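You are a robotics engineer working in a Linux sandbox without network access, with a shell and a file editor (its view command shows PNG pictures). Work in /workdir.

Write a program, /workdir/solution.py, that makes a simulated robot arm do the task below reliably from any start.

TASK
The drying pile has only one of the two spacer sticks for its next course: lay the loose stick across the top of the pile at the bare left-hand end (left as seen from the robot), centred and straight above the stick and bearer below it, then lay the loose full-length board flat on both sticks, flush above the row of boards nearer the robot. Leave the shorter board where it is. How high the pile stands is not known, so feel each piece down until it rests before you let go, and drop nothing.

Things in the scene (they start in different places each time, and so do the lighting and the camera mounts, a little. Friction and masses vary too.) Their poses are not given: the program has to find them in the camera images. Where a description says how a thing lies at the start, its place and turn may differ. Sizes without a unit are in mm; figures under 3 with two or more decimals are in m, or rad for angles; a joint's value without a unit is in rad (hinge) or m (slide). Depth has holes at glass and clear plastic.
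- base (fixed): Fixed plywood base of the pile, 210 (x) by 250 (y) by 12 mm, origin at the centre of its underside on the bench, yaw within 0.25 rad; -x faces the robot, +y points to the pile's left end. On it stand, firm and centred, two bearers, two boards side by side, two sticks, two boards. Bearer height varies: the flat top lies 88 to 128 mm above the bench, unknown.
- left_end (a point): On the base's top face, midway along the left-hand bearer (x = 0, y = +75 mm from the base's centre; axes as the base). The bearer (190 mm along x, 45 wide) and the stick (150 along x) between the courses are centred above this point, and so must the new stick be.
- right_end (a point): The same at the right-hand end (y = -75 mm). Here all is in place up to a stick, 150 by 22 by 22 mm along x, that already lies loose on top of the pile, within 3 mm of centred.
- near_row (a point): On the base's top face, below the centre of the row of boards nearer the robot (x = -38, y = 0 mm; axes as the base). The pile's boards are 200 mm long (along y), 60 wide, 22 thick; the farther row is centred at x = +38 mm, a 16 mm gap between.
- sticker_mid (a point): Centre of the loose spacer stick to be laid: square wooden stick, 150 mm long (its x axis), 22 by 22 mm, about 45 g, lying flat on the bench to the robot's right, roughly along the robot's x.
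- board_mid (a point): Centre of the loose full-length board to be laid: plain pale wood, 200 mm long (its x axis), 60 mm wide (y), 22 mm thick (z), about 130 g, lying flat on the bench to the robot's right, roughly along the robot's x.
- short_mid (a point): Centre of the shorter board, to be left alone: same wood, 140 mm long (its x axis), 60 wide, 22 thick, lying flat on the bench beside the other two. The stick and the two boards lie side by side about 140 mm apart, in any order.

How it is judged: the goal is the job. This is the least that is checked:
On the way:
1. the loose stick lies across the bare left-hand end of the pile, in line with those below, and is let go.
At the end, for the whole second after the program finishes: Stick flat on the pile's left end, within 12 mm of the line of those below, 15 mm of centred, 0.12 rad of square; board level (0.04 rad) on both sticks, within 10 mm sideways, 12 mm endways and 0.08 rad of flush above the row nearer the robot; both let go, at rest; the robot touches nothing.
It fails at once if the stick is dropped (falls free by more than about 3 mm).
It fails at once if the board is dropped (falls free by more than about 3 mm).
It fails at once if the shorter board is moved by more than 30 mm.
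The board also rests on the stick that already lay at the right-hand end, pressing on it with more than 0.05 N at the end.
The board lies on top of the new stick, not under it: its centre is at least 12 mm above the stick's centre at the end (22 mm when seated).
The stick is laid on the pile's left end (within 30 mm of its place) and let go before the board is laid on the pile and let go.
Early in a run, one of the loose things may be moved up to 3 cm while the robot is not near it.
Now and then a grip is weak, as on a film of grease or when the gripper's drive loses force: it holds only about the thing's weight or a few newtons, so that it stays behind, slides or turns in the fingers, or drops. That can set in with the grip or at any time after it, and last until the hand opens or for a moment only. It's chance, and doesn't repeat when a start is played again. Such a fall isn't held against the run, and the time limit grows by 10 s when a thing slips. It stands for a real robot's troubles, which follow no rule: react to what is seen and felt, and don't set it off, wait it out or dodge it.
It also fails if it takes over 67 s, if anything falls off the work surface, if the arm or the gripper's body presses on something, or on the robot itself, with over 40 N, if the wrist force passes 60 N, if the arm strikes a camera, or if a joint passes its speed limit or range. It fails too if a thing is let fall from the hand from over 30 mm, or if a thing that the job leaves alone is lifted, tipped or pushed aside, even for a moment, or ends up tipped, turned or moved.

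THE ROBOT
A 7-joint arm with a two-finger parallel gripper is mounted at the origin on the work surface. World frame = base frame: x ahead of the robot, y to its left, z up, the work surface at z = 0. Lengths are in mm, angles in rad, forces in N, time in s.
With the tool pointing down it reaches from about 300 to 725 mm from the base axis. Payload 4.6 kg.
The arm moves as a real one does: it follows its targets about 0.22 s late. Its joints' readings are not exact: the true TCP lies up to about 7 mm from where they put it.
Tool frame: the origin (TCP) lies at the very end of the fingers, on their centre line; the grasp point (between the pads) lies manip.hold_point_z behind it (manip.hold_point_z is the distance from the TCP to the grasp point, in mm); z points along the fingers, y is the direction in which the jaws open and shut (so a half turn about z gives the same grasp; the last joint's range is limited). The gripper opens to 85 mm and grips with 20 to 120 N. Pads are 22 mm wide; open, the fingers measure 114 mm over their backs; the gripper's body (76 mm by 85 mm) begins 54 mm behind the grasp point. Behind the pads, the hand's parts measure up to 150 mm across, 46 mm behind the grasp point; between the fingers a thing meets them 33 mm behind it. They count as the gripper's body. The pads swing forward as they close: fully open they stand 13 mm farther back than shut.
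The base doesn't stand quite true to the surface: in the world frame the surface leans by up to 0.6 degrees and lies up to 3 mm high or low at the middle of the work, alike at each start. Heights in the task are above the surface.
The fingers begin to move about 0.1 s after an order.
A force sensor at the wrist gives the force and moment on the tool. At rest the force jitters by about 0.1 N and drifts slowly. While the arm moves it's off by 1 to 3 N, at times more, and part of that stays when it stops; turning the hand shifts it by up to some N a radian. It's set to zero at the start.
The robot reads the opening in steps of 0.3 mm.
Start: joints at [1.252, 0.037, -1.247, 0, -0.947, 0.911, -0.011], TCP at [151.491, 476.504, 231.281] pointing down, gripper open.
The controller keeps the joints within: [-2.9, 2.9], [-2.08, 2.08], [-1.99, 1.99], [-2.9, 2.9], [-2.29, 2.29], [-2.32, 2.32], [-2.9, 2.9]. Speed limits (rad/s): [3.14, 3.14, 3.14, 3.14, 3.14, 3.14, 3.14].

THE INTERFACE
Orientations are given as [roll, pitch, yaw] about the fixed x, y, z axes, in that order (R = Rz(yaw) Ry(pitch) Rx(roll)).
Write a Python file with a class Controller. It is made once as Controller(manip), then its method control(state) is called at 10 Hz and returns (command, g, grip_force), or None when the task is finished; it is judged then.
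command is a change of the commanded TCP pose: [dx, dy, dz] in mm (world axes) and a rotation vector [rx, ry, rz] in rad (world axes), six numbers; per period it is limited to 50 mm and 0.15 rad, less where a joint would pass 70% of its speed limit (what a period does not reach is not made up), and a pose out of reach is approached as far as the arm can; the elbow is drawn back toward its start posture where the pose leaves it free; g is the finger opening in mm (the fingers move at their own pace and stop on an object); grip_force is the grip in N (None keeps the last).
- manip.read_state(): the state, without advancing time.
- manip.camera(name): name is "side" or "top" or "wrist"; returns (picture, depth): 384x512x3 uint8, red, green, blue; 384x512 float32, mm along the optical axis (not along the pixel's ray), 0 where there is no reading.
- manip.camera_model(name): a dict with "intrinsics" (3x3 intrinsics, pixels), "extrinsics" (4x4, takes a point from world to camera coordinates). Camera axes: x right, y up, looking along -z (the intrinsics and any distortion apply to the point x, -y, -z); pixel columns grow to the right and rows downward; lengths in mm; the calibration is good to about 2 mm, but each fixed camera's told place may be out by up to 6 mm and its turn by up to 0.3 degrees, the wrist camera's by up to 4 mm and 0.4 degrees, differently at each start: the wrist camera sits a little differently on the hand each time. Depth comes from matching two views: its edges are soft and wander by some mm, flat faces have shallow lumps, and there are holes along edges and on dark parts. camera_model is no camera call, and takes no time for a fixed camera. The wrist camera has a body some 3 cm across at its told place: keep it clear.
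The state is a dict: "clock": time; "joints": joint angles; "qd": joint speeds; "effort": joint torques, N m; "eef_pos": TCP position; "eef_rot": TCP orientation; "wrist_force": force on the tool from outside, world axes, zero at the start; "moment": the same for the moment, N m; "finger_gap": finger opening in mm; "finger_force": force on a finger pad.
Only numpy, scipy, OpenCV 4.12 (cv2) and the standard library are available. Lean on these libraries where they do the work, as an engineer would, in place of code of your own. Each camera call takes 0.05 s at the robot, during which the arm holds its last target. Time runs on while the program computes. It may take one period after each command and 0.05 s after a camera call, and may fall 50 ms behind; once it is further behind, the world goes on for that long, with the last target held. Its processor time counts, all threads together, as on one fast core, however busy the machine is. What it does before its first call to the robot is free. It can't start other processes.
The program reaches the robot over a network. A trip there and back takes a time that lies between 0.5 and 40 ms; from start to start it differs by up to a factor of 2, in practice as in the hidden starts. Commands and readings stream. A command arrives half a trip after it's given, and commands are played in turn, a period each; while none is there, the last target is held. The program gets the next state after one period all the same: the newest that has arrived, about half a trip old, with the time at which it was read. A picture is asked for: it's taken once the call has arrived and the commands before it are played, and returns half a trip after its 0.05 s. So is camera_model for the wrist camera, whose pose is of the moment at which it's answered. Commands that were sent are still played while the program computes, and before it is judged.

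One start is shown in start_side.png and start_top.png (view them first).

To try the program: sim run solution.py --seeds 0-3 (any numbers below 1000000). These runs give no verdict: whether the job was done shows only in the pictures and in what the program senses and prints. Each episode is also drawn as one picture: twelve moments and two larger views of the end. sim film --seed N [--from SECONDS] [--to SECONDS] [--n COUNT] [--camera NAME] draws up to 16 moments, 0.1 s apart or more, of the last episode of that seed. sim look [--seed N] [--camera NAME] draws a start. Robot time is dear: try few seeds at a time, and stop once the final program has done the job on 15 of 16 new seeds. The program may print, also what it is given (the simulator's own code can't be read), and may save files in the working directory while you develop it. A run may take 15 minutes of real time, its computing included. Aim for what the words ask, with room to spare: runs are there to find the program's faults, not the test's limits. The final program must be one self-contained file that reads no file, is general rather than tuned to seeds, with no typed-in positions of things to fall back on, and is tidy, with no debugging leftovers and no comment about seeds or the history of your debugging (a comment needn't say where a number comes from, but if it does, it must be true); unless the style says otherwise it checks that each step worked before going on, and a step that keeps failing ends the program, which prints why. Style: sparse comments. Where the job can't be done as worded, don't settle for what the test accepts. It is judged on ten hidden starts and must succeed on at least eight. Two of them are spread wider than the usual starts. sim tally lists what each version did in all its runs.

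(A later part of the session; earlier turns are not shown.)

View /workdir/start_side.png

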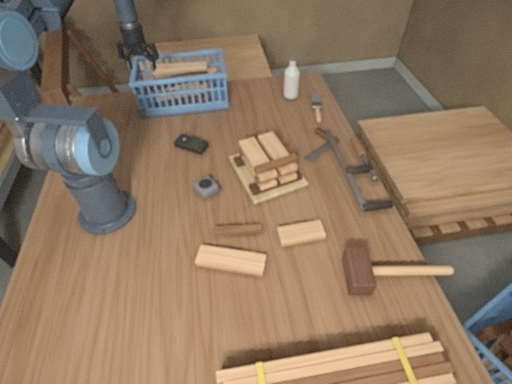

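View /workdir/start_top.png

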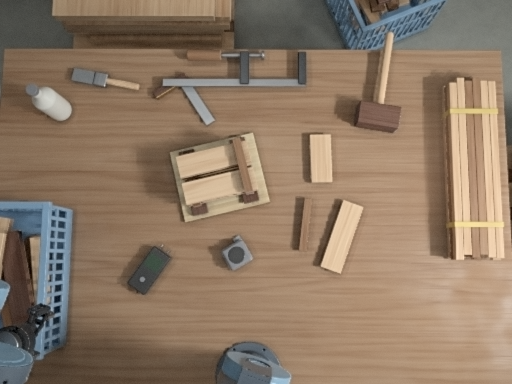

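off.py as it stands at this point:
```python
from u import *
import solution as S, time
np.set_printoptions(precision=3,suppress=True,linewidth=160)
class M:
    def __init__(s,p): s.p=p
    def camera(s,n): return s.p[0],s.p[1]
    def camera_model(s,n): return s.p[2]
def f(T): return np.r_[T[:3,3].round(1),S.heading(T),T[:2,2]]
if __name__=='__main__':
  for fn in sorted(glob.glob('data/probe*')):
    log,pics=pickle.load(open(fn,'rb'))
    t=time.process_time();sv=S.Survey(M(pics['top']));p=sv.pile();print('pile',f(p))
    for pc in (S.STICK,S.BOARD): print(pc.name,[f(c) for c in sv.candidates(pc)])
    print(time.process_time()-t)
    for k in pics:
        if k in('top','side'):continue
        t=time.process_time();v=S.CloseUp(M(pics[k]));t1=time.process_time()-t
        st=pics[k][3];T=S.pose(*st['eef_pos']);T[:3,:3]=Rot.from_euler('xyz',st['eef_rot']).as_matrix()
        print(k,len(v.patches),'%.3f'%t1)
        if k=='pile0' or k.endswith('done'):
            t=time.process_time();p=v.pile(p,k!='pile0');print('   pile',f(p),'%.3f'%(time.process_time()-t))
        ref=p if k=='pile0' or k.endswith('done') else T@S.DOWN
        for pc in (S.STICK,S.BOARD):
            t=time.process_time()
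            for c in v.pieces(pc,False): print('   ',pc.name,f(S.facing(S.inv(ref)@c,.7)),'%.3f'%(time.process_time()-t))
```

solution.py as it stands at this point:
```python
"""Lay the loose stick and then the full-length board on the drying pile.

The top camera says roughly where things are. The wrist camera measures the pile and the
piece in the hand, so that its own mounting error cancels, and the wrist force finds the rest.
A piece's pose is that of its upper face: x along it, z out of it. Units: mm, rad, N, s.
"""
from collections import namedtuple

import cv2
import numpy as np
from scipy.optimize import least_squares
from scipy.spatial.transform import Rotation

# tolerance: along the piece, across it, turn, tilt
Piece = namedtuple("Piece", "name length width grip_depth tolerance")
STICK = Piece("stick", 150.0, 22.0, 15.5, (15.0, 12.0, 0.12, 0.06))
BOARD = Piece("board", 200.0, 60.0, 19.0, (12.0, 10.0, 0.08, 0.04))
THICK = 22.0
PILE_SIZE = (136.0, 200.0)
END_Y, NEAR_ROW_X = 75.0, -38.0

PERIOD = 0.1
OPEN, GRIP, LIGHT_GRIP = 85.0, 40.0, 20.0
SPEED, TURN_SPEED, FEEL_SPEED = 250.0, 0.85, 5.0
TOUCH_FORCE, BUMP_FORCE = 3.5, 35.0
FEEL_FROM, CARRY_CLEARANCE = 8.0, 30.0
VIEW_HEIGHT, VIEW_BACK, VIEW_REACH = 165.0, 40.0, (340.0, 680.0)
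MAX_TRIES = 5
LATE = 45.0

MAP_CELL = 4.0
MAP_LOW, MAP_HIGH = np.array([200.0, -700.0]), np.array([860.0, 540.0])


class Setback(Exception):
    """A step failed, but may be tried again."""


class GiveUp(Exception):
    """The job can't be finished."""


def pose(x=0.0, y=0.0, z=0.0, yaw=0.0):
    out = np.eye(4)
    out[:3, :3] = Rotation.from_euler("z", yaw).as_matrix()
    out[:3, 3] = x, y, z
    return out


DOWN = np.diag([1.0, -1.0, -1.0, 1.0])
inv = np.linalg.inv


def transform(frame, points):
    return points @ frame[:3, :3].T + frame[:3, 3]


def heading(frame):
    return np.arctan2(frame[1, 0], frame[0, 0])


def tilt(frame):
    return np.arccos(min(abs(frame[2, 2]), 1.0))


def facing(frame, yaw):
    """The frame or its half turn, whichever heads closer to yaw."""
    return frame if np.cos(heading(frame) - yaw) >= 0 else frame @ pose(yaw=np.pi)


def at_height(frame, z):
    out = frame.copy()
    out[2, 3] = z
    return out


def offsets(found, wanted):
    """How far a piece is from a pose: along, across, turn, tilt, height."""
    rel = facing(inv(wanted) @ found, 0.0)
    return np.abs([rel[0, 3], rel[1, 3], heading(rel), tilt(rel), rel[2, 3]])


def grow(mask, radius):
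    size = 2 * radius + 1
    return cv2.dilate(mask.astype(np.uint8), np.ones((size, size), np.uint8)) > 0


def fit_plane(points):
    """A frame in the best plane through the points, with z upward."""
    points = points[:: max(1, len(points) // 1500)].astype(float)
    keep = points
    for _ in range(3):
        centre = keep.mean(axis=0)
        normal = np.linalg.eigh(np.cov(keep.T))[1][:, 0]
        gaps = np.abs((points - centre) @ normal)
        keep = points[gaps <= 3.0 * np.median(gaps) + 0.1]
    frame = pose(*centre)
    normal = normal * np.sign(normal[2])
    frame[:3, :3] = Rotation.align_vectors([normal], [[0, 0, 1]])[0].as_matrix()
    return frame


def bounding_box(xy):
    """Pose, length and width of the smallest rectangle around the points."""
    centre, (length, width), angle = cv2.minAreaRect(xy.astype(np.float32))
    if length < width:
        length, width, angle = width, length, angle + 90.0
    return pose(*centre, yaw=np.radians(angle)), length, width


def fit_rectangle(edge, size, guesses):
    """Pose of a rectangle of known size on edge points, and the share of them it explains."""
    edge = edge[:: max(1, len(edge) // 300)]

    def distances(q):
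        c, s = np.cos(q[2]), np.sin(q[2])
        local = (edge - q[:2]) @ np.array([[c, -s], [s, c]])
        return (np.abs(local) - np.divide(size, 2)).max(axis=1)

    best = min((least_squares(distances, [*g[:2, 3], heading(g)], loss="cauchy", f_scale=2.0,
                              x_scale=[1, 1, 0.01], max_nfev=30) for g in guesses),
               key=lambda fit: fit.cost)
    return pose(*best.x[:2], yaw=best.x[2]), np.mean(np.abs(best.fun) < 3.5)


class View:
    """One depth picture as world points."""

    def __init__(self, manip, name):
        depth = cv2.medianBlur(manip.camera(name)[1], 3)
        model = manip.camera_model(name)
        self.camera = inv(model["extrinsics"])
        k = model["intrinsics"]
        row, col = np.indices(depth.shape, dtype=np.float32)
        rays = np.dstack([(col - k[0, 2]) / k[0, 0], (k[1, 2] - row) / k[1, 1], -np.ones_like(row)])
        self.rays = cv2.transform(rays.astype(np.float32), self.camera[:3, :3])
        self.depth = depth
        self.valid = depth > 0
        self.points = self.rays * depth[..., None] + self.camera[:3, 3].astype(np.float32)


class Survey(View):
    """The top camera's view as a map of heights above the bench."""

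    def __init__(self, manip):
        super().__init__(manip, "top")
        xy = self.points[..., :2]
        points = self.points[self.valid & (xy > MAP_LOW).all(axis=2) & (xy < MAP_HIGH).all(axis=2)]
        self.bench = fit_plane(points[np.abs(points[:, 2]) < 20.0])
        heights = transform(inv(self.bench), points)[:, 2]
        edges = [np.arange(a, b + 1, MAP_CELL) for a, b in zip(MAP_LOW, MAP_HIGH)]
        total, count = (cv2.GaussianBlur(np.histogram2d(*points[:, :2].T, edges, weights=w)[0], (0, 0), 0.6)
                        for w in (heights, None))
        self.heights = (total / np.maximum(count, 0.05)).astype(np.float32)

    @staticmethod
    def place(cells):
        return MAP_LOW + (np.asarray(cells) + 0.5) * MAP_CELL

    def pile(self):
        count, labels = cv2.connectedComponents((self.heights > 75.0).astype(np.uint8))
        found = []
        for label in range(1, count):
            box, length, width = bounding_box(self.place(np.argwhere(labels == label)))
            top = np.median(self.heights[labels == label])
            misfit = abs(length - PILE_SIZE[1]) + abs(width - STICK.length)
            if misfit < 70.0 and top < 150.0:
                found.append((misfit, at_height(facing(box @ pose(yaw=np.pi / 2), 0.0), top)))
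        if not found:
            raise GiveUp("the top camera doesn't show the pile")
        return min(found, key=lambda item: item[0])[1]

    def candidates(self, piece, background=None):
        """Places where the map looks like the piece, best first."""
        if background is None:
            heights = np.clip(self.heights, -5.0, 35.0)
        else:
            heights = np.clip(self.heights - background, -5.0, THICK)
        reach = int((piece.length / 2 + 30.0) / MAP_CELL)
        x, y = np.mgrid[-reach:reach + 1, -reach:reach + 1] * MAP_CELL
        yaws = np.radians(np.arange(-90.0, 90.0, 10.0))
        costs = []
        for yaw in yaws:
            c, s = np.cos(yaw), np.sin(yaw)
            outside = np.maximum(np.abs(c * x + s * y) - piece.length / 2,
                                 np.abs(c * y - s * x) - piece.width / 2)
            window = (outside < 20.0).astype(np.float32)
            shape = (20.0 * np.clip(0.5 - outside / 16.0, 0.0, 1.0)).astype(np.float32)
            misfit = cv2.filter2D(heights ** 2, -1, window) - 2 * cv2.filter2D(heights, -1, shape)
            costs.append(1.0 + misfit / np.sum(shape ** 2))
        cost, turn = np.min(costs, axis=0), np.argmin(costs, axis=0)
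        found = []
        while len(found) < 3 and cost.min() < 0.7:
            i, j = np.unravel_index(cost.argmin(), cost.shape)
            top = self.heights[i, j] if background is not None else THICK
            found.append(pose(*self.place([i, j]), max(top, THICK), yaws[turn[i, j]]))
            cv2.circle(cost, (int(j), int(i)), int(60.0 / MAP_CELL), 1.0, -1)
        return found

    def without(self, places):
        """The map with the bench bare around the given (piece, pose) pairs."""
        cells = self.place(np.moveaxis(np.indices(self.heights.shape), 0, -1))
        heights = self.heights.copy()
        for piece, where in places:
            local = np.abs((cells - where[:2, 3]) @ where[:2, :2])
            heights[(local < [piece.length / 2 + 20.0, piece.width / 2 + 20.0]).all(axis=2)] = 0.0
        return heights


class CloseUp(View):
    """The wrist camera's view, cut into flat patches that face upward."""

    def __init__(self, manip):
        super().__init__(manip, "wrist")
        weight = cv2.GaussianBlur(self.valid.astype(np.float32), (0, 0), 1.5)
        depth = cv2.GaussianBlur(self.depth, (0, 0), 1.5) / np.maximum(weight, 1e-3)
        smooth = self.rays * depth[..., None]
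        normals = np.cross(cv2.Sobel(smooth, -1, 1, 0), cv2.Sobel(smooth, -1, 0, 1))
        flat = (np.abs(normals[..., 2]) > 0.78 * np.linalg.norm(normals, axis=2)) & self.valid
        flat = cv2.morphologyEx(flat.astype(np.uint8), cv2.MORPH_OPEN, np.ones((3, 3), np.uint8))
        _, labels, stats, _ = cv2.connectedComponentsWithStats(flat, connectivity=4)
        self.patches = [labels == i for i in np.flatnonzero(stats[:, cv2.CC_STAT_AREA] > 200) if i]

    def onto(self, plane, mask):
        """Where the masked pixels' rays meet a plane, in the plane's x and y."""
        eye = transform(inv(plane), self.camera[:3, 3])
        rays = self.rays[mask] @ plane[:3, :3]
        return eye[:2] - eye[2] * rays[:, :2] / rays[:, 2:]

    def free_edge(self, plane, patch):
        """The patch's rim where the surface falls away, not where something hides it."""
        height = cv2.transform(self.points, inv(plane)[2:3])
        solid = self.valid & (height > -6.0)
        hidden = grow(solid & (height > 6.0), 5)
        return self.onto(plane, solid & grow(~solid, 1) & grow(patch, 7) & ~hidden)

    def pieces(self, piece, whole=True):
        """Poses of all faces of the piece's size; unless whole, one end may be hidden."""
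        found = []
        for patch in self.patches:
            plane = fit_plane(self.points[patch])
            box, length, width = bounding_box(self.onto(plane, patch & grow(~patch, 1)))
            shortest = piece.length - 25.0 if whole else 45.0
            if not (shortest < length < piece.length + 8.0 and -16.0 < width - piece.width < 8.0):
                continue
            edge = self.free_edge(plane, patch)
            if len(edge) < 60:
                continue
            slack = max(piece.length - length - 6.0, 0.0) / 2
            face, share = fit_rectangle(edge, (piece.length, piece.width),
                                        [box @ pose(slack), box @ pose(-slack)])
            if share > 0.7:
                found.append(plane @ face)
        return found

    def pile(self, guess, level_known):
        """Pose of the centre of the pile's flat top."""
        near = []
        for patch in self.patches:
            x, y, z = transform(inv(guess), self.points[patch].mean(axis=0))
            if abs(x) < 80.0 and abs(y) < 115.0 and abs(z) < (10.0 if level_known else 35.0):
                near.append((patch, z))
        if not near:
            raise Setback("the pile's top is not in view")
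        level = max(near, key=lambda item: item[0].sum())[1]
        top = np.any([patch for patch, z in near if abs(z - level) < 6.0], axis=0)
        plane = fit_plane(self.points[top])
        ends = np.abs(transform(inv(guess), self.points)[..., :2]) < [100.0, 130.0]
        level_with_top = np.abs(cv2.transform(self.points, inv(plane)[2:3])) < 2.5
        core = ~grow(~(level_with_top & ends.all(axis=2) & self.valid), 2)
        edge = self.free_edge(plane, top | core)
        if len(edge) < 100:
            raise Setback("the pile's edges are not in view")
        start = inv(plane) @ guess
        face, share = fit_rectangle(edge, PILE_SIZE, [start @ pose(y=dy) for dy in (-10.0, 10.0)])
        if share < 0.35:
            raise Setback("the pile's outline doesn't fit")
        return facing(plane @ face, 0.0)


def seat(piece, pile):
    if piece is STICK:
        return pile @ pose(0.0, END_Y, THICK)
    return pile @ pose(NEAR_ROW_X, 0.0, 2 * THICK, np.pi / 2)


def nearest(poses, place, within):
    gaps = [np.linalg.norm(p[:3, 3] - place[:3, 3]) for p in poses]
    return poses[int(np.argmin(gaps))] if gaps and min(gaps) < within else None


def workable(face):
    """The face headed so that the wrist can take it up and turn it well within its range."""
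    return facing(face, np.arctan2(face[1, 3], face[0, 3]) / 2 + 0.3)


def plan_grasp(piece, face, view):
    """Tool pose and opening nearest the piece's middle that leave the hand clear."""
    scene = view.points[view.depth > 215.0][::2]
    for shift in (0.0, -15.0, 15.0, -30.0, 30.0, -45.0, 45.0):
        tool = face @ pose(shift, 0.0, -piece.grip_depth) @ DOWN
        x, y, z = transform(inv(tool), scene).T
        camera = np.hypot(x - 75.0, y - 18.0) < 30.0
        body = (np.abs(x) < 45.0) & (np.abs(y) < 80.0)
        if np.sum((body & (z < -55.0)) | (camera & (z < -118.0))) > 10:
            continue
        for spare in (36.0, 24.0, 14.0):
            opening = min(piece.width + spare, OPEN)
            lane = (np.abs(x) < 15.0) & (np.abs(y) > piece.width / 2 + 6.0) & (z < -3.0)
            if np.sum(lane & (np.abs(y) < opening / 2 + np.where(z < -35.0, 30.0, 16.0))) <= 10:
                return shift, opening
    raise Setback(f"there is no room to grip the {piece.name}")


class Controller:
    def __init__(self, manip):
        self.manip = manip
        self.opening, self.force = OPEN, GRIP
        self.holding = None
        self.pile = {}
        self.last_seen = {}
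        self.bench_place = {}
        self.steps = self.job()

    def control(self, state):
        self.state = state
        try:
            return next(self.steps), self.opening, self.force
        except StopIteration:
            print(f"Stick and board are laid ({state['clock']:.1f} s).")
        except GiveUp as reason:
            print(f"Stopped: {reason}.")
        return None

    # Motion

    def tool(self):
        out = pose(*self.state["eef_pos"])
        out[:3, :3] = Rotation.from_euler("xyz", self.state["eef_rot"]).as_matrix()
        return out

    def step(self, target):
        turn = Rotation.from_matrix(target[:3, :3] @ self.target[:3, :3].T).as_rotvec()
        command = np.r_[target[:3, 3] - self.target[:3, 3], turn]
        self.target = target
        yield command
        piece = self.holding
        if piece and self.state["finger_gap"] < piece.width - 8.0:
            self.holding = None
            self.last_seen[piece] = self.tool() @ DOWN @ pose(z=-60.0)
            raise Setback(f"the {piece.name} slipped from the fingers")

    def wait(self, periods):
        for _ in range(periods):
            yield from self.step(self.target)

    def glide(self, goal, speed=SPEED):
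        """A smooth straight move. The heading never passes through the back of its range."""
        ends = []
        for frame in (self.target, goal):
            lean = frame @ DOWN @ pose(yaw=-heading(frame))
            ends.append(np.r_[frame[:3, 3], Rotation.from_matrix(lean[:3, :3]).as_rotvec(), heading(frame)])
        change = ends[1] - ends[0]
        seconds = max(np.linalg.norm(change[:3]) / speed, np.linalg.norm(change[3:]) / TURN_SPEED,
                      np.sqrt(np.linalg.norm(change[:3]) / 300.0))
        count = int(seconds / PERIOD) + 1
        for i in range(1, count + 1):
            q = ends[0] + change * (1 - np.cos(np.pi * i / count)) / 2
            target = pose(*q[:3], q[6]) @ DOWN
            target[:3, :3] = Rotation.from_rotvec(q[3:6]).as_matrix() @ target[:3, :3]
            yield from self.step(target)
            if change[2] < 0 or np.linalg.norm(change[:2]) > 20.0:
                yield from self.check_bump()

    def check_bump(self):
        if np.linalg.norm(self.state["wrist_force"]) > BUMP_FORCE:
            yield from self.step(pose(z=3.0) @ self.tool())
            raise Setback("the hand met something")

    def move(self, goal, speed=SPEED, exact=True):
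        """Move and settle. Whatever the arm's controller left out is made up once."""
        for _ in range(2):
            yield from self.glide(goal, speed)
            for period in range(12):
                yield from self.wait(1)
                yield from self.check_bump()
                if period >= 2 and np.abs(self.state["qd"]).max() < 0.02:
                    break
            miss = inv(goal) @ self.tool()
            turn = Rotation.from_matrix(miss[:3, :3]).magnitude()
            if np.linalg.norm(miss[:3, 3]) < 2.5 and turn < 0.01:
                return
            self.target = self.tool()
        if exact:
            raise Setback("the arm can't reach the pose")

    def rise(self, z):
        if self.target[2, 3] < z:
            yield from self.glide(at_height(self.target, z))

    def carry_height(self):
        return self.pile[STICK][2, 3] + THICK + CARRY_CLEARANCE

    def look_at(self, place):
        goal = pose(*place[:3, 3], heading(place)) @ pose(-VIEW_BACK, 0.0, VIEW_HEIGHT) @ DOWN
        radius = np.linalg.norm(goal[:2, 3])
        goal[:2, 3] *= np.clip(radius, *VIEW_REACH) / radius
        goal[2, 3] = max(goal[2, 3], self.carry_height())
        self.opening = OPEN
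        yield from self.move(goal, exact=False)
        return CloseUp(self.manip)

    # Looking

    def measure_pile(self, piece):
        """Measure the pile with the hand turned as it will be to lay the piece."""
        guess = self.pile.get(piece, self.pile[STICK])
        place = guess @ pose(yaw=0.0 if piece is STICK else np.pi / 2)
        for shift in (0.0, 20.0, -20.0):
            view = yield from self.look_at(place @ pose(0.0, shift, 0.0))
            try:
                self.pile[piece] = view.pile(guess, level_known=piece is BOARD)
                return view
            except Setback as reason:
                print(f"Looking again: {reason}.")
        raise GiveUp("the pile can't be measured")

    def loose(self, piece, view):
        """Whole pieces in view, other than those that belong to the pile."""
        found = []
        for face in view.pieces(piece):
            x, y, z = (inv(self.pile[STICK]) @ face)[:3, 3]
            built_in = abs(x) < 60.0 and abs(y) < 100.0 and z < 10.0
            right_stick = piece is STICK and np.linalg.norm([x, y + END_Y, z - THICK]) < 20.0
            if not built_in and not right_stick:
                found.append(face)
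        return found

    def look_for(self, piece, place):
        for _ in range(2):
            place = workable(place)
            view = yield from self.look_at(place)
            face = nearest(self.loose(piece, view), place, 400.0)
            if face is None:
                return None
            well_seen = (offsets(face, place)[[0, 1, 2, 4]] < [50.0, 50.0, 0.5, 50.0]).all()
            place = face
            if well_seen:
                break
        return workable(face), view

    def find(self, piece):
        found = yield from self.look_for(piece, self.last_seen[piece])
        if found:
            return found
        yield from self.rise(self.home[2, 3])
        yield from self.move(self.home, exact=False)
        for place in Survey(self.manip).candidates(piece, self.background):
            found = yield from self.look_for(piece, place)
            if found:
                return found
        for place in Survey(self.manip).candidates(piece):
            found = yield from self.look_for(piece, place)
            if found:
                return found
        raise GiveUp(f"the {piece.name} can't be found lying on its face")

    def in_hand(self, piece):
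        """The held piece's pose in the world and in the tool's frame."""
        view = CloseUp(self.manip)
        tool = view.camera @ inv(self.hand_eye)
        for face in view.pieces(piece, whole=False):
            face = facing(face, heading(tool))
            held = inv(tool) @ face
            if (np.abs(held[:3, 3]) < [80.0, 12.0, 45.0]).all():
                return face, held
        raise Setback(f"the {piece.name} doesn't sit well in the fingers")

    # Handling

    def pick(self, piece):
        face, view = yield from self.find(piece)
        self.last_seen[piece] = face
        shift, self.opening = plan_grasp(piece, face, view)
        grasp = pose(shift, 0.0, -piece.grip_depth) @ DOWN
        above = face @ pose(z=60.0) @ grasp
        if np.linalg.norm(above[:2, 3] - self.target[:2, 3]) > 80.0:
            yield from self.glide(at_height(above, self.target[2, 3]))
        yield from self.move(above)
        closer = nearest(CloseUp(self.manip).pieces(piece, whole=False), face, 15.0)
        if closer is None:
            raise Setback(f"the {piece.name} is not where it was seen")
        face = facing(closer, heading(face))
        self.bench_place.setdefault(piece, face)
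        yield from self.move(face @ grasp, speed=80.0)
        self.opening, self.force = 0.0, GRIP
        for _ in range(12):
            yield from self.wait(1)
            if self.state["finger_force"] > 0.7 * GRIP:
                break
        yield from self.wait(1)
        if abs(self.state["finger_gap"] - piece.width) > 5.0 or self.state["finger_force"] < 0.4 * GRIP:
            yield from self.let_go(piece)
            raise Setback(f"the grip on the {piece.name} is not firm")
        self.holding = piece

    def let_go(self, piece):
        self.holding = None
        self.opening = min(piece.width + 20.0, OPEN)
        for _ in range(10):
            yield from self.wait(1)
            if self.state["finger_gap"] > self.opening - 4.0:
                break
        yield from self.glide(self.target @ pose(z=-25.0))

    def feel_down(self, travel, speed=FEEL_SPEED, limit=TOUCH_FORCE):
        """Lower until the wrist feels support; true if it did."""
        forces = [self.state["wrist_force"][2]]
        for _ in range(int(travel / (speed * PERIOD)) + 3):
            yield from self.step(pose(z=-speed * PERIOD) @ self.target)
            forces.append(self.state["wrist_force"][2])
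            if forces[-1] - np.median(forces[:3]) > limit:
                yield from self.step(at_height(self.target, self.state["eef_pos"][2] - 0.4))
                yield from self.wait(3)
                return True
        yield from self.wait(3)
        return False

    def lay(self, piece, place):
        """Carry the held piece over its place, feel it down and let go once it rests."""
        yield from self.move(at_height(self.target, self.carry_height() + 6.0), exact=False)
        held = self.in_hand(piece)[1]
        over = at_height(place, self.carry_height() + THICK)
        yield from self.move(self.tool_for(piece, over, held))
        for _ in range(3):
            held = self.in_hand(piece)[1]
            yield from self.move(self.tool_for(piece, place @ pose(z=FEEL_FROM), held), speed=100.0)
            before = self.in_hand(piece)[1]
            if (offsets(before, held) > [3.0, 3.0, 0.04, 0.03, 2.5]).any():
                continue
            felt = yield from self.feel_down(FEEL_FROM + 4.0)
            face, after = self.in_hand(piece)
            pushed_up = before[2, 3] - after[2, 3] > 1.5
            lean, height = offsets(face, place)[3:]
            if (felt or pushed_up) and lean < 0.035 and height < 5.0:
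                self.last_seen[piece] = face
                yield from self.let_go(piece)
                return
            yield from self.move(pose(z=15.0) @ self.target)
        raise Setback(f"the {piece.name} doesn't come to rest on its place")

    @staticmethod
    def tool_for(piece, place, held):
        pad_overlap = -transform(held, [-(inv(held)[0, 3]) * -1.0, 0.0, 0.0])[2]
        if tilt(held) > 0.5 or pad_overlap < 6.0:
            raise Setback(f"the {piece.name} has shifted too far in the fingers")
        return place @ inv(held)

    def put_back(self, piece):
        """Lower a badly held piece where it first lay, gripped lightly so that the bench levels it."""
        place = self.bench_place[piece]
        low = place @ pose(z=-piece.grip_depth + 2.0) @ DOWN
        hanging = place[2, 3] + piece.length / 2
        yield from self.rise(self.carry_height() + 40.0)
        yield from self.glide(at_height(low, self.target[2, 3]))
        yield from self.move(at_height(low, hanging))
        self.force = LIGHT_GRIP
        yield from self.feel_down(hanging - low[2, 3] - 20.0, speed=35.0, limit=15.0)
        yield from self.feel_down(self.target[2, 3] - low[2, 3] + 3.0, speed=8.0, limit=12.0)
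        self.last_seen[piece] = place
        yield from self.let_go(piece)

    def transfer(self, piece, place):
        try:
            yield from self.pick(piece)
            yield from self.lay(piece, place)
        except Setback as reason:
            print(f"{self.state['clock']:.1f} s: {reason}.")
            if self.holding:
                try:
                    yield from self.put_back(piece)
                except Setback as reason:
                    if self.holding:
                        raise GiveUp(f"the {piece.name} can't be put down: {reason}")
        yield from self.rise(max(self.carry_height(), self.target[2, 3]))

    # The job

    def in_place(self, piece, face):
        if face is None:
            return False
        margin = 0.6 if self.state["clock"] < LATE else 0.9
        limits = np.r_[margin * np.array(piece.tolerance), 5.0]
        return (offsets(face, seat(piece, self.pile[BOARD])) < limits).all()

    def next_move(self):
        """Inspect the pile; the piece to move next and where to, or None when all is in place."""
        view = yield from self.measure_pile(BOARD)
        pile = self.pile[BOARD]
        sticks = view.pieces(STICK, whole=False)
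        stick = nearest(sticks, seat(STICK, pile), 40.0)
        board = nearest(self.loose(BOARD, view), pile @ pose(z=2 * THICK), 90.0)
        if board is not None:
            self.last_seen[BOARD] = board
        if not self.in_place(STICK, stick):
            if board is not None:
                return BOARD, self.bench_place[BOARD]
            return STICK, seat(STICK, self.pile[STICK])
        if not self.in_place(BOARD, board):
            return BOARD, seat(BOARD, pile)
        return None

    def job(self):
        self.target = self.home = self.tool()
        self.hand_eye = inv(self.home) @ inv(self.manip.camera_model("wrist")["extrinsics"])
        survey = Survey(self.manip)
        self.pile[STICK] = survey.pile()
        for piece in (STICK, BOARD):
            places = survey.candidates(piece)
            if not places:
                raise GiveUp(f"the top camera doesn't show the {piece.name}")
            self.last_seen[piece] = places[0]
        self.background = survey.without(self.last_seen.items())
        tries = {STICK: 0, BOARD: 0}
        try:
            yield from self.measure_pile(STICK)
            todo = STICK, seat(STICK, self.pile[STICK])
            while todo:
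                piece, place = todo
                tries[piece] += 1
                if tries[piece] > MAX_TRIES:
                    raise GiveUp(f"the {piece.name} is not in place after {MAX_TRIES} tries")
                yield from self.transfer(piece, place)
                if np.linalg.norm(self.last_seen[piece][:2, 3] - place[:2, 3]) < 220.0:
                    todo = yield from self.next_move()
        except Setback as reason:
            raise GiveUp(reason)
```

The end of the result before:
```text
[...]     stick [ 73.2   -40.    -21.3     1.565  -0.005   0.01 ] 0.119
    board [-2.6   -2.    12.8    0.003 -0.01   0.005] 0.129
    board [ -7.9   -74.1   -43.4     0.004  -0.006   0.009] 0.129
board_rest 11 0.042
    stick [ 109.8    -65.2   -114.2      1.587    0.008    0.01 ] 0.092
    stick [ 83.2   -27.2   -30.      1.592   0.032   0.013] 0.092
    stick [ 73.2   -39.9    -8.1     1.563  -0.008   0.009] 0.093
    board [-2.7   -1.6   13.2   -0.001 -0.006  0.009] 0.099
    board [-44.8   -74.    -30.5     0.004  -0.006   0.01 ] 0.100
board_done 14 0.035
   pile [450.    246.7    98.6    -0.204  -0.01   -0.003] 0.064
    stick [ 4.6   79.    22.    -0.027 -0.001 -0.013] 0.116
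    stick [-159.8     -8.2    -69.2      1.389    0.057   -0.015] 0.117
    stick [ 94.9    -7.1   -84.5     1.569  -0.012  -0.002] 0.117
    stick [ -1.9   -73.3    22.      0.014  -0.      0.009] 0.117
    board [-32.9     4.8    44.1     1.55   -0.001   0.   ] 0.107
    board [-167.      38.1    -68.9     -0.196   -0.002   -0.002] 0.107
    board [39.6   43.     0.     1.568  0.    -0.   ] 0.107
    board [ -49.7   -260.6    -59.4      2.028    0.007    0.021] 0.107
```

```bash
cd /workdir; python3 - <<'E'
import re
s=open('solution.py').read()
def rep(a,b):
    global s
    assert s.count(a)==1,(s.count(a),a)
    s=s.replace(a,b)
rep('''# tolerance: along''','''cv2.setNumThreads(1)

# tolerance: along''')
rep("TOUCH_FORCE, BUMP_FORCE = 3.5, 35.0","TOUCH_FORCE, BUMP_FORCE = 3.5, 25.0")
rep('''    """Pose of a rectangle of known size on edge points, and the share of them it explains."""
    edge = edge[:: max(1, len(edge) // 300)]

    def distances(q):
        c, s = np.cos(q[2]), np.sin(q[2])
        local = (edge - q[:2]) @ np.array([[c, -s], [s, c]])
        return (np.abs(local) - np.divide(size, 2)).max(axis=1)

    best = min((least_squares(distances, [*g[:2, 3], heading(g)], loss="cauchy", f_scale=2.0,
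                              x_scale=[1, 1, 0.01], max_nfev=30) for g in guesses),
               key=lambda fit: fit.cost)
    return pose(*best.x[:2], yaw=best.x[2]), np.mean(np.abs(best.fun) < 3.5)
''','''    """Pose of a rectangle of known size on edge points, and those on it, in its frame."""
    edge = edge[:: max(1, len(edge) // 300)]

    def local(q):
        c, s = np.cos(q[2]), np.sin(q[2])
        return (edge - q[:2]) @ np.array([[c, -s], [s, c]])

    best = min((least_squares(lambda q: outside(local(q), size), [*g[:2, 3], heading(g)], loss="cauchy",
                              f_scale=2.0, x_scale=[1, 1, 0.01], xtol=1e-4, max_nfev=30) for g in guesses),
               key=lambda fit: fit.cost)
    on = np.abs(best.fun) < 3.5
    return pose(*best.x[:2], yaw=best.x[2]), local(best.x)[on], on.mean()
''')
rep('''and those on it, in its frame."""''','''those on it (in its frame), their share."""''')
rep('''def fit_rectangle(''','''def outside(xy, size):
    """How far points lie outside a rectangle centred on the origin; negative inside."""
    return np.maximum(np.abs(xy[..., 0]) - size[0] / 2, np.abs(xy[..., 1]) - size[1] / 2)


def fit_rectangle(''')
rep('''        x, y = np.mgrid[-reach:reach + 1, -reach:reach + 1] * MAP_CELL
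''','''        grid = np.dstack(np.mgrid[-reach:reach + 1, -reach:reach + 1]) * MAP_CELL
''')
rep('''            c, s = np.cos(yaw), np.sin(yaw)
            outside = np.maximum(np.abs(c * x + s * y) - piece.length / 2,
                                 np.abs(c * y - s * x) - piece.width / 2)
            window = (outside < 20.0).astype(np.float32)
            shape = (20.0 * np.clip(0.5 - outside / 16.0, 0.0, 1.0)).astype(np.float32)
''','''            gap = outside(grid @ pose(yaw=yaw)[:2, :2], (piece.length, piece.width))
            window = (gap < 20.0).astype(np.float32)
            shape = (20.0 * np.clip(0.5 - gap / 16.0, 0.0, 1.0)).astype(np.float32)
''')
rep('''            local = np.abs((cells - where[:2, 3]) @ where[:2, :2])
            heights[(local < [piece.length / 2 + 20.0, piece.width / 2 + 20.0]).all(axis=2)] = 0.0
''','''            local = (cells - where[:2, 3]) @ where[:2, :2]
            heights[outside(local, (piece.length, piece.width)) < 20.0] = 0.0
''')
rep('''    def pieces(self, piece, whole=True):
        """Poses of all faces of the piece's size; unless whole, one end may be hidden."""
        found = []
        for patch in self.patches:
            plane = fit_plane(self.points[patch])
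''','''    def pieces(self, piece, near, within, whole):
        """Poses of faces of the piece's size, nearest first; unless whole, an end may be hidden."""
        found = []
        for patch, middle in zip(self.patches, self.middles):
            if np.linalg.norm(middle - near[:3, 3]) > within + piece.length / 2:
                continue
            plane = fit_plane(self.points[patch])
''')
rep('''            face, share = fit_rectangle(edge, (piece.length, piece.width),
                                        [box @ pose(slack), box @ pose(-slack)])
            if share > 0.7:
                found.append(plane @ face)
        return found
''','''            face, rim, share = fit_rectangle(edge, (piece.length, piece.width),
                                             [box @ pose(slack), box @ pose(-slack)])
            along = rim[np.abs(rim[:, 1]) < piece.width / 2 - 3.5, 0]
            ends_seen = int(np.sum(along > 0) > 2) + int(np.sum(along < 0) > 2)
            face = plane @ face
            if share > 0.7 and ends_seen >= (2 if whole else 1) and distance(face, near) < within:
                found.append(face)
        return sorted(found, key=lambda face: distance(face, near))

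    def piece(self, piece, near, within):
        return next(iter(self.pieces(piece, near, within, whole=False)), None)
''')
rep('''> 200) if i]
''','''> 200) if i]
        self.middles = [self.points[patch].mean(axis=0) for patch in self.patches]
''')
a=s.index("    def pile(self, guess, level_known):"); b=s.index("def seat(")
s=s[:a]+'''    def pile(self, guess, doubt):
        """Pose of the centre of the pile's flat top, which lies within doubt of the guess."""
        near = []
        for patch, middle in zip(self.patches, self.middles):
            x, y, z = transform(inv(guess), middle)
            if abs(x) < 80.0 and abs(y) < 115.0 and abs(z) < doubt:
                near.append((patch, z))
        if not near:
            raise Setback("the pile's top is not in view")
        level = max(near, key=lambda item: item[0].sum())[1]
        top = np.any([patch for patch, z in near if abs(z - level) < 6.0], axis=0)
        plane = fit_plane(self.points[top])
        # The strips beyond the sticks may be too narrow to count as patches.
        level_with_top = self.valid & (np.abs(cv2.transform(self.points, inv(plane)[2:3])) < 2.5)
        edge = self.free_edge(plane, top | ~grow(~level_with_top, 2))
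        start = inv(plane) @ guess
        edge = edge[np.abs(outside((edge - start[:2, 3]) @ start[:2, :2], PILE_SIZE)) < doubt]
        if len(edge) < 80:
            raise Setback("the pile's edges are not in view")
        face, rim, share = fit_rectangle(edge, PILE_SIZE, [start @ pose(y=k * doubt) for k in (-0.3, 0.3)])
        if share < 0.6 or np.sum(np.abs(rim[:, 0]) < PILE_SIZE[0] / 2 - 5.0) < 10:
            raise Setback("the pile's outline doesn't fit")
        return facing(plane @ face, 0.0)


'''+s[b:]
a=s.index("def nearest("); b=s.index("def workable")
s=s[:a]+s[b:]
rep('''def tilt(frame):''','''def distance(a, b):
    return np.linalg.norm(a[:3, 3] - b[:3, 3])


def tilt(frame):''')
rep('''def plan_grasp(piece, face, view):''','''def plan_grasp(piece, face, view, eye):''')
rep('''"""Tool pose and opening nearest the piece's middle that leave the hand clear."""''','''"""Shift from the piece's middle and opening that leave the hand and its camera clear."""''')
rep('''np.hypot(x - 75.0, y - 18.0) < 30.0''','''np.hypot(x - eye[0], y - eye[1]) < 30.0''')
rep('''(z < -118.0)''','''(z < eye[2] + 25.0)''')
rep("plan_grasp(piece, face, view)\n        grasp","plan_grasp(piece, face, view, self.hand_eye[:3, 3])\n        grasp")
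rep('''        self.last_seen = {}
''','''        self.leads = {}
''')
rep('''            self.holding = None
            self.last_seen[piece] = self.tool() @ DOWN @ pose(z=-60.0)
            raise Setback(f"the {piece.name} slipped from the fingers")
''','''            self.lost(piece)

    def lost(self, piece):
        self.holding = None
        tool = self.tool()
        self.leads[piece] = [pose(*tool[:2, 3], min(tool[2, 3], self.pile[STICK][2, 3]), heading(tool))]
        raise Setback(f"the {piece.name} slipped from the fingers")
''')
a=s.index("    def measure_pile("); b=s.index("    # Handling")
s=s[:a]+'''    def measure_pile(self, piece):
        """Measure the pile with the hand turned as it will be to lay the piece."""
        guess = self.pile.get(piece, self.pile[STICK])
        place = guess @ pose(yaw=0.0 if piece is STICK else np.pi / 2)
        for shift in (0.0, 20.0):
            view = yield from self.look_at(place @ pose(shift, shift, 0.0))
            try:
                self.pile[piece] = view.pile(guess, doubt=35.0 if piece is STICK else 13.0)
                return view
            except Setback as reason:
                print(f"{self.state['clock']:.1f} s: {reason}.")
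        if piece is STICK:
            raise GiveUp("the pile can't be measured")
        # A stray piece may hide the outline; the earlier measurement still holds.
        self.pile[piece] = guess
        return view

    def loose(self, piece, view, near, within):
        """The nearest whole piece in view, leaving out those that belong to the pile."""
        for face in view.pieces(piece, near, within, whole=True):
            x, y, z = (inv(self.pile[STICK]) @ face)[:3, 3]
            built_in = abs(x) < 60.0 and abs(y) < 100.0 and z < 10.0
            right_stick = piece is STICK and np.linalg.norm([x, y + END_Y, z - THICK]) < 20.0
            if not built_in and not right_stick:
                return face
        return None

    def search_places(self, piece):
        yield from self.rise(self.home[2, 3])
        yield from self.move(self.home, exact=False)
        survey = Survey(self.manip)
        return survey.candidates(piece, self.background)[:2] + survey.candidates(piece)[:1]

    def find(self, piece):
        """Follow the leads with the wrist camera; failing that, ask the top camera for new ones."""
        for fresh in (False, True):
            places = (yield from self.search_places(piece)) if fresh else self.leads[piece]
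            for place in places:
                for _ in range(3):
                    view = yield from self.look_at(workable(place))
                    face = self.loose(piece, view, place, 400.0)
                    if face is None:
                        break
                    if distance(face, place) < 70.0 and offsets(face, place)[2] < 0.6:
                        return workable(face), view
                    place = face
        raise GiveUp(f"the {piece.name} can't be found lying on its face")

    def in_hand(self, piece):
        """The held piece's pose in the world and in the tool's frame."""
        view = CloseUp(self.manip)
        tool = view.camera @ inv(self.hand_eye)
        for face in view.pieces(piece, tool, 80.0, whole=False):
            face = facing(face, heading(tool))
            held = inv(tool) @ face
            across, above = inv(held)[1:3, 3]
            if abs(across) < 12.0 and -45.0 < above < 5.0 and tilt(held) < 0.5:
                return face, held
        between = np.abs(transform(inv(tool), view.points[view.valid]) - [0.0, 0.0, -10.0])
        if np.sum((between < [35.0, 6.0, 25.0]).all(axis=1)) < 100:
            self.lost(piece)
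        raise Setback(f"the {piece.name} has turned too far in the fingers")

'''+s[b:]
rep('''        self.last_seen[piece] = face
        shift''','''        self.leads[piece] = [face]
        shift''')
rep("closer = nearest(CloseUp(self.manip).pieces(piece, whole=False), face, 15.0)","closer = CloseUp(self.manip).piece(piece, face, 15.0)")
rep("self.tool_for(piece, over, held)","over @ inv(held)")
rep("self.tool_for(piece, place @ pose(z=FEEL_FROM), held)","place @ pose(z=FEEL_FROM) @ inv(held)")
rep("height < 5.0:\n                self.last_seen[piece] = face","height < 2.5:\n                self.leads[piece] = [face]")
a=s.index("    @staticmethod\n    def tool_for"); b=s.index("    def put_back")
s=s[:a]+s[b:]
rep("        self.last_seen[piece] = place\n","        self.leads[piece] = [place]\n")
rep("speed=35.0","speed=30.0")
rep("self.rise(max(self.carry_height(), self.target[2, 3]))","self.rise(self.carry_height())")
rep('''        sticks = view.pieces(STICK, whole=False)
        stick = nearest(sticks, seat(STICK, pile), 40.0)
        board = nearest(self.loose(BOARD, view), pile @ pose(z=2 * THICK), 90.0)
        if board is not None:
            self.last_seen[BOARD] = board
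''','''        stick = view.piece(STICK, seat(STICK, pile), 40.0)
        board = self.loose(BOARD, view, pile @ pose(z=2 * THICK), 90.0)
        for piece, face in ((STICK, stick), (BOARD, board)):
            if face is not None:
                self.leads[piece] = [face]
''')
rep('''            places = survey.candidates(piece)
            if not places:
                raise GiveUp(f"the top camera doesn't show the {piece.name}")
            self.last_seen[piece] = places[0]
        self.background = survey.without(self.last_seen.items())
''','''            self.leads[piece] = survey.candidates(piece)
            if not self.leads[piece]:
                raise GiveUp(f"the top camera doesn't show the {piece.name}")
        self.background = survey.without((piece, places[0]) for piece, places in self.leads.items())
''')
rep('''np.linalg.norm(self.last_seen[piece][:2, 3] - place[:2, 3]) < 220.0''','''distance(self.leads[piece][0], place) < 200.0''')
open('solution.py','w').write(s)
E
sed -i "s/v.pile(p,k!='pile0')/v.pile(p,35 if k=='pile0' else 13)/; s/v.pieces(pc,False)/v.pieces(pc,ref,120,False)/; s/glob('data\/probe\*'))/glob('data\/probe*'))[::-1]/" off.py
python3 off.py 2>&1 | head -120
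python3 - <<'E'
import cProfile,pstats
from off import *
log,pics=pickle.load(open(sorted(glob.glob('data/probe*'))[0],'rb'))
def g():
    sv=S.Survey(M(pics['top']));p=sv.pile();sv.candidates(S.STICK);sv.candidates(S.BOARD)
    v=S.CloseUp(M(pics['pile0']));v.pile(p,35);v.pieces(S.STICK,p,400,True)
cProfile.run('g()','/tmp/p');pstats.Stats('/tmp/p').sort_stats('tottime').print_stats(8)
E
```

```text
pile [451.2   256.2    95.     -0.197   0.      0.   ]
stick [array([ 422., -162.,   22.,    0.,    0.,    0.]), array([ 794.   , -114.   ,   22.   ,   -1.571,    0.   ,   -0.   ]), array([ 362.   , -154.   ,   22.   ,   -0.175,    0.   ,   -0.   ])]
board [array([578.,   2.,  22.,   0.,   0.,   0.]), array([858.   , 166.   ,  22.   ,  -1.571,   0.   ,  -0.   ]), array([858.   , 102.   ,  22.   ,  -1.571,   0.   ,  -0.   ])]
2.5791796079999996
pile0 17 0.194
   pile [448.    246.8    98.7    -0.194  -0.009  -0.002] 0.026
    stick [ -4.1   -72.5    22.     -0.007  -0.     -0.003] 0.102
    board [-37.2    -0.      0.      1.564  -0.002  -0.   ] 0.073
    board [37.7    0.2   -0.     1.565 -0.001 -0.   ] 0.074
stick 9 0.314
stick_pre 7 0.175
    stick [  1.2     0.7   -44.3     0.003  -0.009   0.01 ] 0.062
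stick_grip 5 0.045
    stick [-1.2   -1.9   13.8    0.005 -0.007  0.011] 0.046
stick_held 7 0.046
    stick [-0.8   -2.     8.2    0.004 -0.009  0.003] 0.025
stick_over 17 0.058
    stick [-0.7   -2.     7.9    0.005 -0.009  0.004] 0.060
stick_low 14 0.049
    stick [-1.    -2.     7.5    0.005 -0.009  0.004] 0.082
stick_rest 12 0.052
    stick [-0.8   -2.     8.     0.005 -0.006  0.003] 0.063
stick_done 14 0.056
   pile [451.7   246.6    98.5    -0.201  -0.011  -0.003] 0.023
    stick [ -3.6   -73.2    21.9     0.002  -0.001   0.003] 0.101
    stick [ 5.2   78.5   22.    -0.021 -0.002 -0.005] 0.102
board 15 0.053
board_pre 8 0.056
    board [  0.1     1.1   -44.2    -0.005  -0.011   0.005] 0.075
board_grip 6 0.065
    board [-2.6   -1.9   13.2    0.001 -0.009  0.006] 0.057
board_held 10 0.064
    board [-2.7   -1.9   13.3    0.001 -0.009  0.006] 0.051
board_over 12 0.065
    stick [ 74.1   -40.4   -79.1     1.569  -0.006   0.011] 0.076
    board [-2.6   -1.8   13.1    0.004 -0.01   0.006] 0.084
board_low 11 0.060
    stick [ 73.2   -40.    -21.3     1.565  -0.005   0.01 ] 0.062
    stick [ 83.3   -27.2   -43.5     1.592  -0.011   0.012] 0.063
    board [-2.6   -2.    12.8    0.003 -0.01   0.005] 0.096
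board_rest 11 0.056
    stick [ 73.2   -39.9    -8.1     1.563  -0.008   0.009] 0.086
    stick [ 83.2   -27.2   -30.      1.592   0.032   0.013] 0.086
    board [-2.7   -1.6   13.2   -0.001 -0.006  0.009] 0.098
board_done 14 0.061
   pile [450.1   246.7    98.6    -0.203  -0.01   -0.003] 0.020
    stick [ -1.9   -73.3    22.      0.014  -0.      0.009] 0.091
    stick [ 4.6   78.9   22.    -0.027 -0.001 -0.013] 0.092
    board [-33.      4.8    44.1     1.55   -0.001   0.   ] 0.064
pile [635.6   289.4   117.7     0.245   0.      0.   ]
stick [array([586.   , -30.   ,  22.   ,   0.175,   0.   ,   0.   ]), array([834.   , 202.   ,  22.   ,  -1.571,   0.   ,  -0.   ]), array([758.   ,  74.   ,  22.   ,   1.396,   0.   ,   0.   ])]
board [array([ 406.   , -270.   ,   22.   ,   -0.349,    0.   ,   -0.   ]), array([ 494.   , -182.   ,   22.   ,   -0.175,    0.   ,   -0.   ]), array([ 346.   , -258.   ,   22.   ,   -0.175,    0.   ,   -0.   ])]
2.330523512000001
pile0 13 0.065
   pile [636.3   270.8   124.2     0.234  -0.007  -0.004] 0.026
    stick [ -1.2   -71.6    21.8     0.014  -0.001   0.002] 0.066
    board [-36.7    -0.1     0.      1.566  -0.002   0.   ] 0.074
    board [37.8   -0.5   -0.     1.567  0.001 -0.   ] 0.075
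stick 8 0.054
stick_pre 8 0.057
    board [-28.5    -0.3   -44.5    -0.008  -0.008   0.005] 0.066
stick_grip 8 0.055
    board [-30.7     1.2    12.4     0.005  -0.006   0.004] 0.055
stick_held 9 0.051
    board [-30.5     0.9    12.4     0.009  -0.007   0.005] 0.060
stick_over 16 0.059
    board [-30.5     1.     12.2     0.009  -0.007   0.005] 0.100
stick_low 14 0.063
    board [-30.6     0.8    12.      0.009  -0.007   0.004] 0.117
stick_rest 14 0.055
    board [-30.7     0.8    12.3     0.008  -0.007   0.003] 0.122
stick_done 14 0.059
Traceback (most recent call last):
  File "/workdir/off.py", line 21, in <module>
    t=time.process_time();p=v.pile(p,35 if k=='pile0' else 13);print('   pile',f(p),'%.3f'%(time.process_time()-t))
                            ~~~~~~^^^^^^^^^^^^^^^^^^^^^^^^^^^^
  File "/workdir/solution.py", line 295, in pile
    raise Setback("the pile's outline doesn't fit")
solution.Setback: the pile's outline doesn't fit
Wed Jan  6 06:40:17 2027    /tmp/p

         21607 function calls (21523 primitive calls) in 2.457 seconds

   Ordered by: internal time
   List reduced from 371 to 8 due to restriction <8>

   ncalls  tottime  percall  cumtime  percall filename:lineno(function)
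       72    2.058    0.029    2.058    0.029 {filter2D}
       27    0.043    0.002    0.043    0.002 /workdir/solution.py:56(transform)
      547    0.034    0.000    0.034    0.000 {method 'reduce' of 'numpy.ufunc' objects}
      473    0.027    0.000    0.027    0.000 {method 'astype' of 'numpy.ndarray' objects}
        1    0.020    0.020    0.070    0.070 /workdir/solution.py:222(__init__)
        2    0.020    0.010    0.054    0.027 /workdir/solution.py:140(__init__)
        1    0.017    0.017    0.147    0.147 /workdir/solution.py:156(__init__)
        2    0.017    0.008    2.107    1.054 /workdir/solution.py:184(candidates)
```

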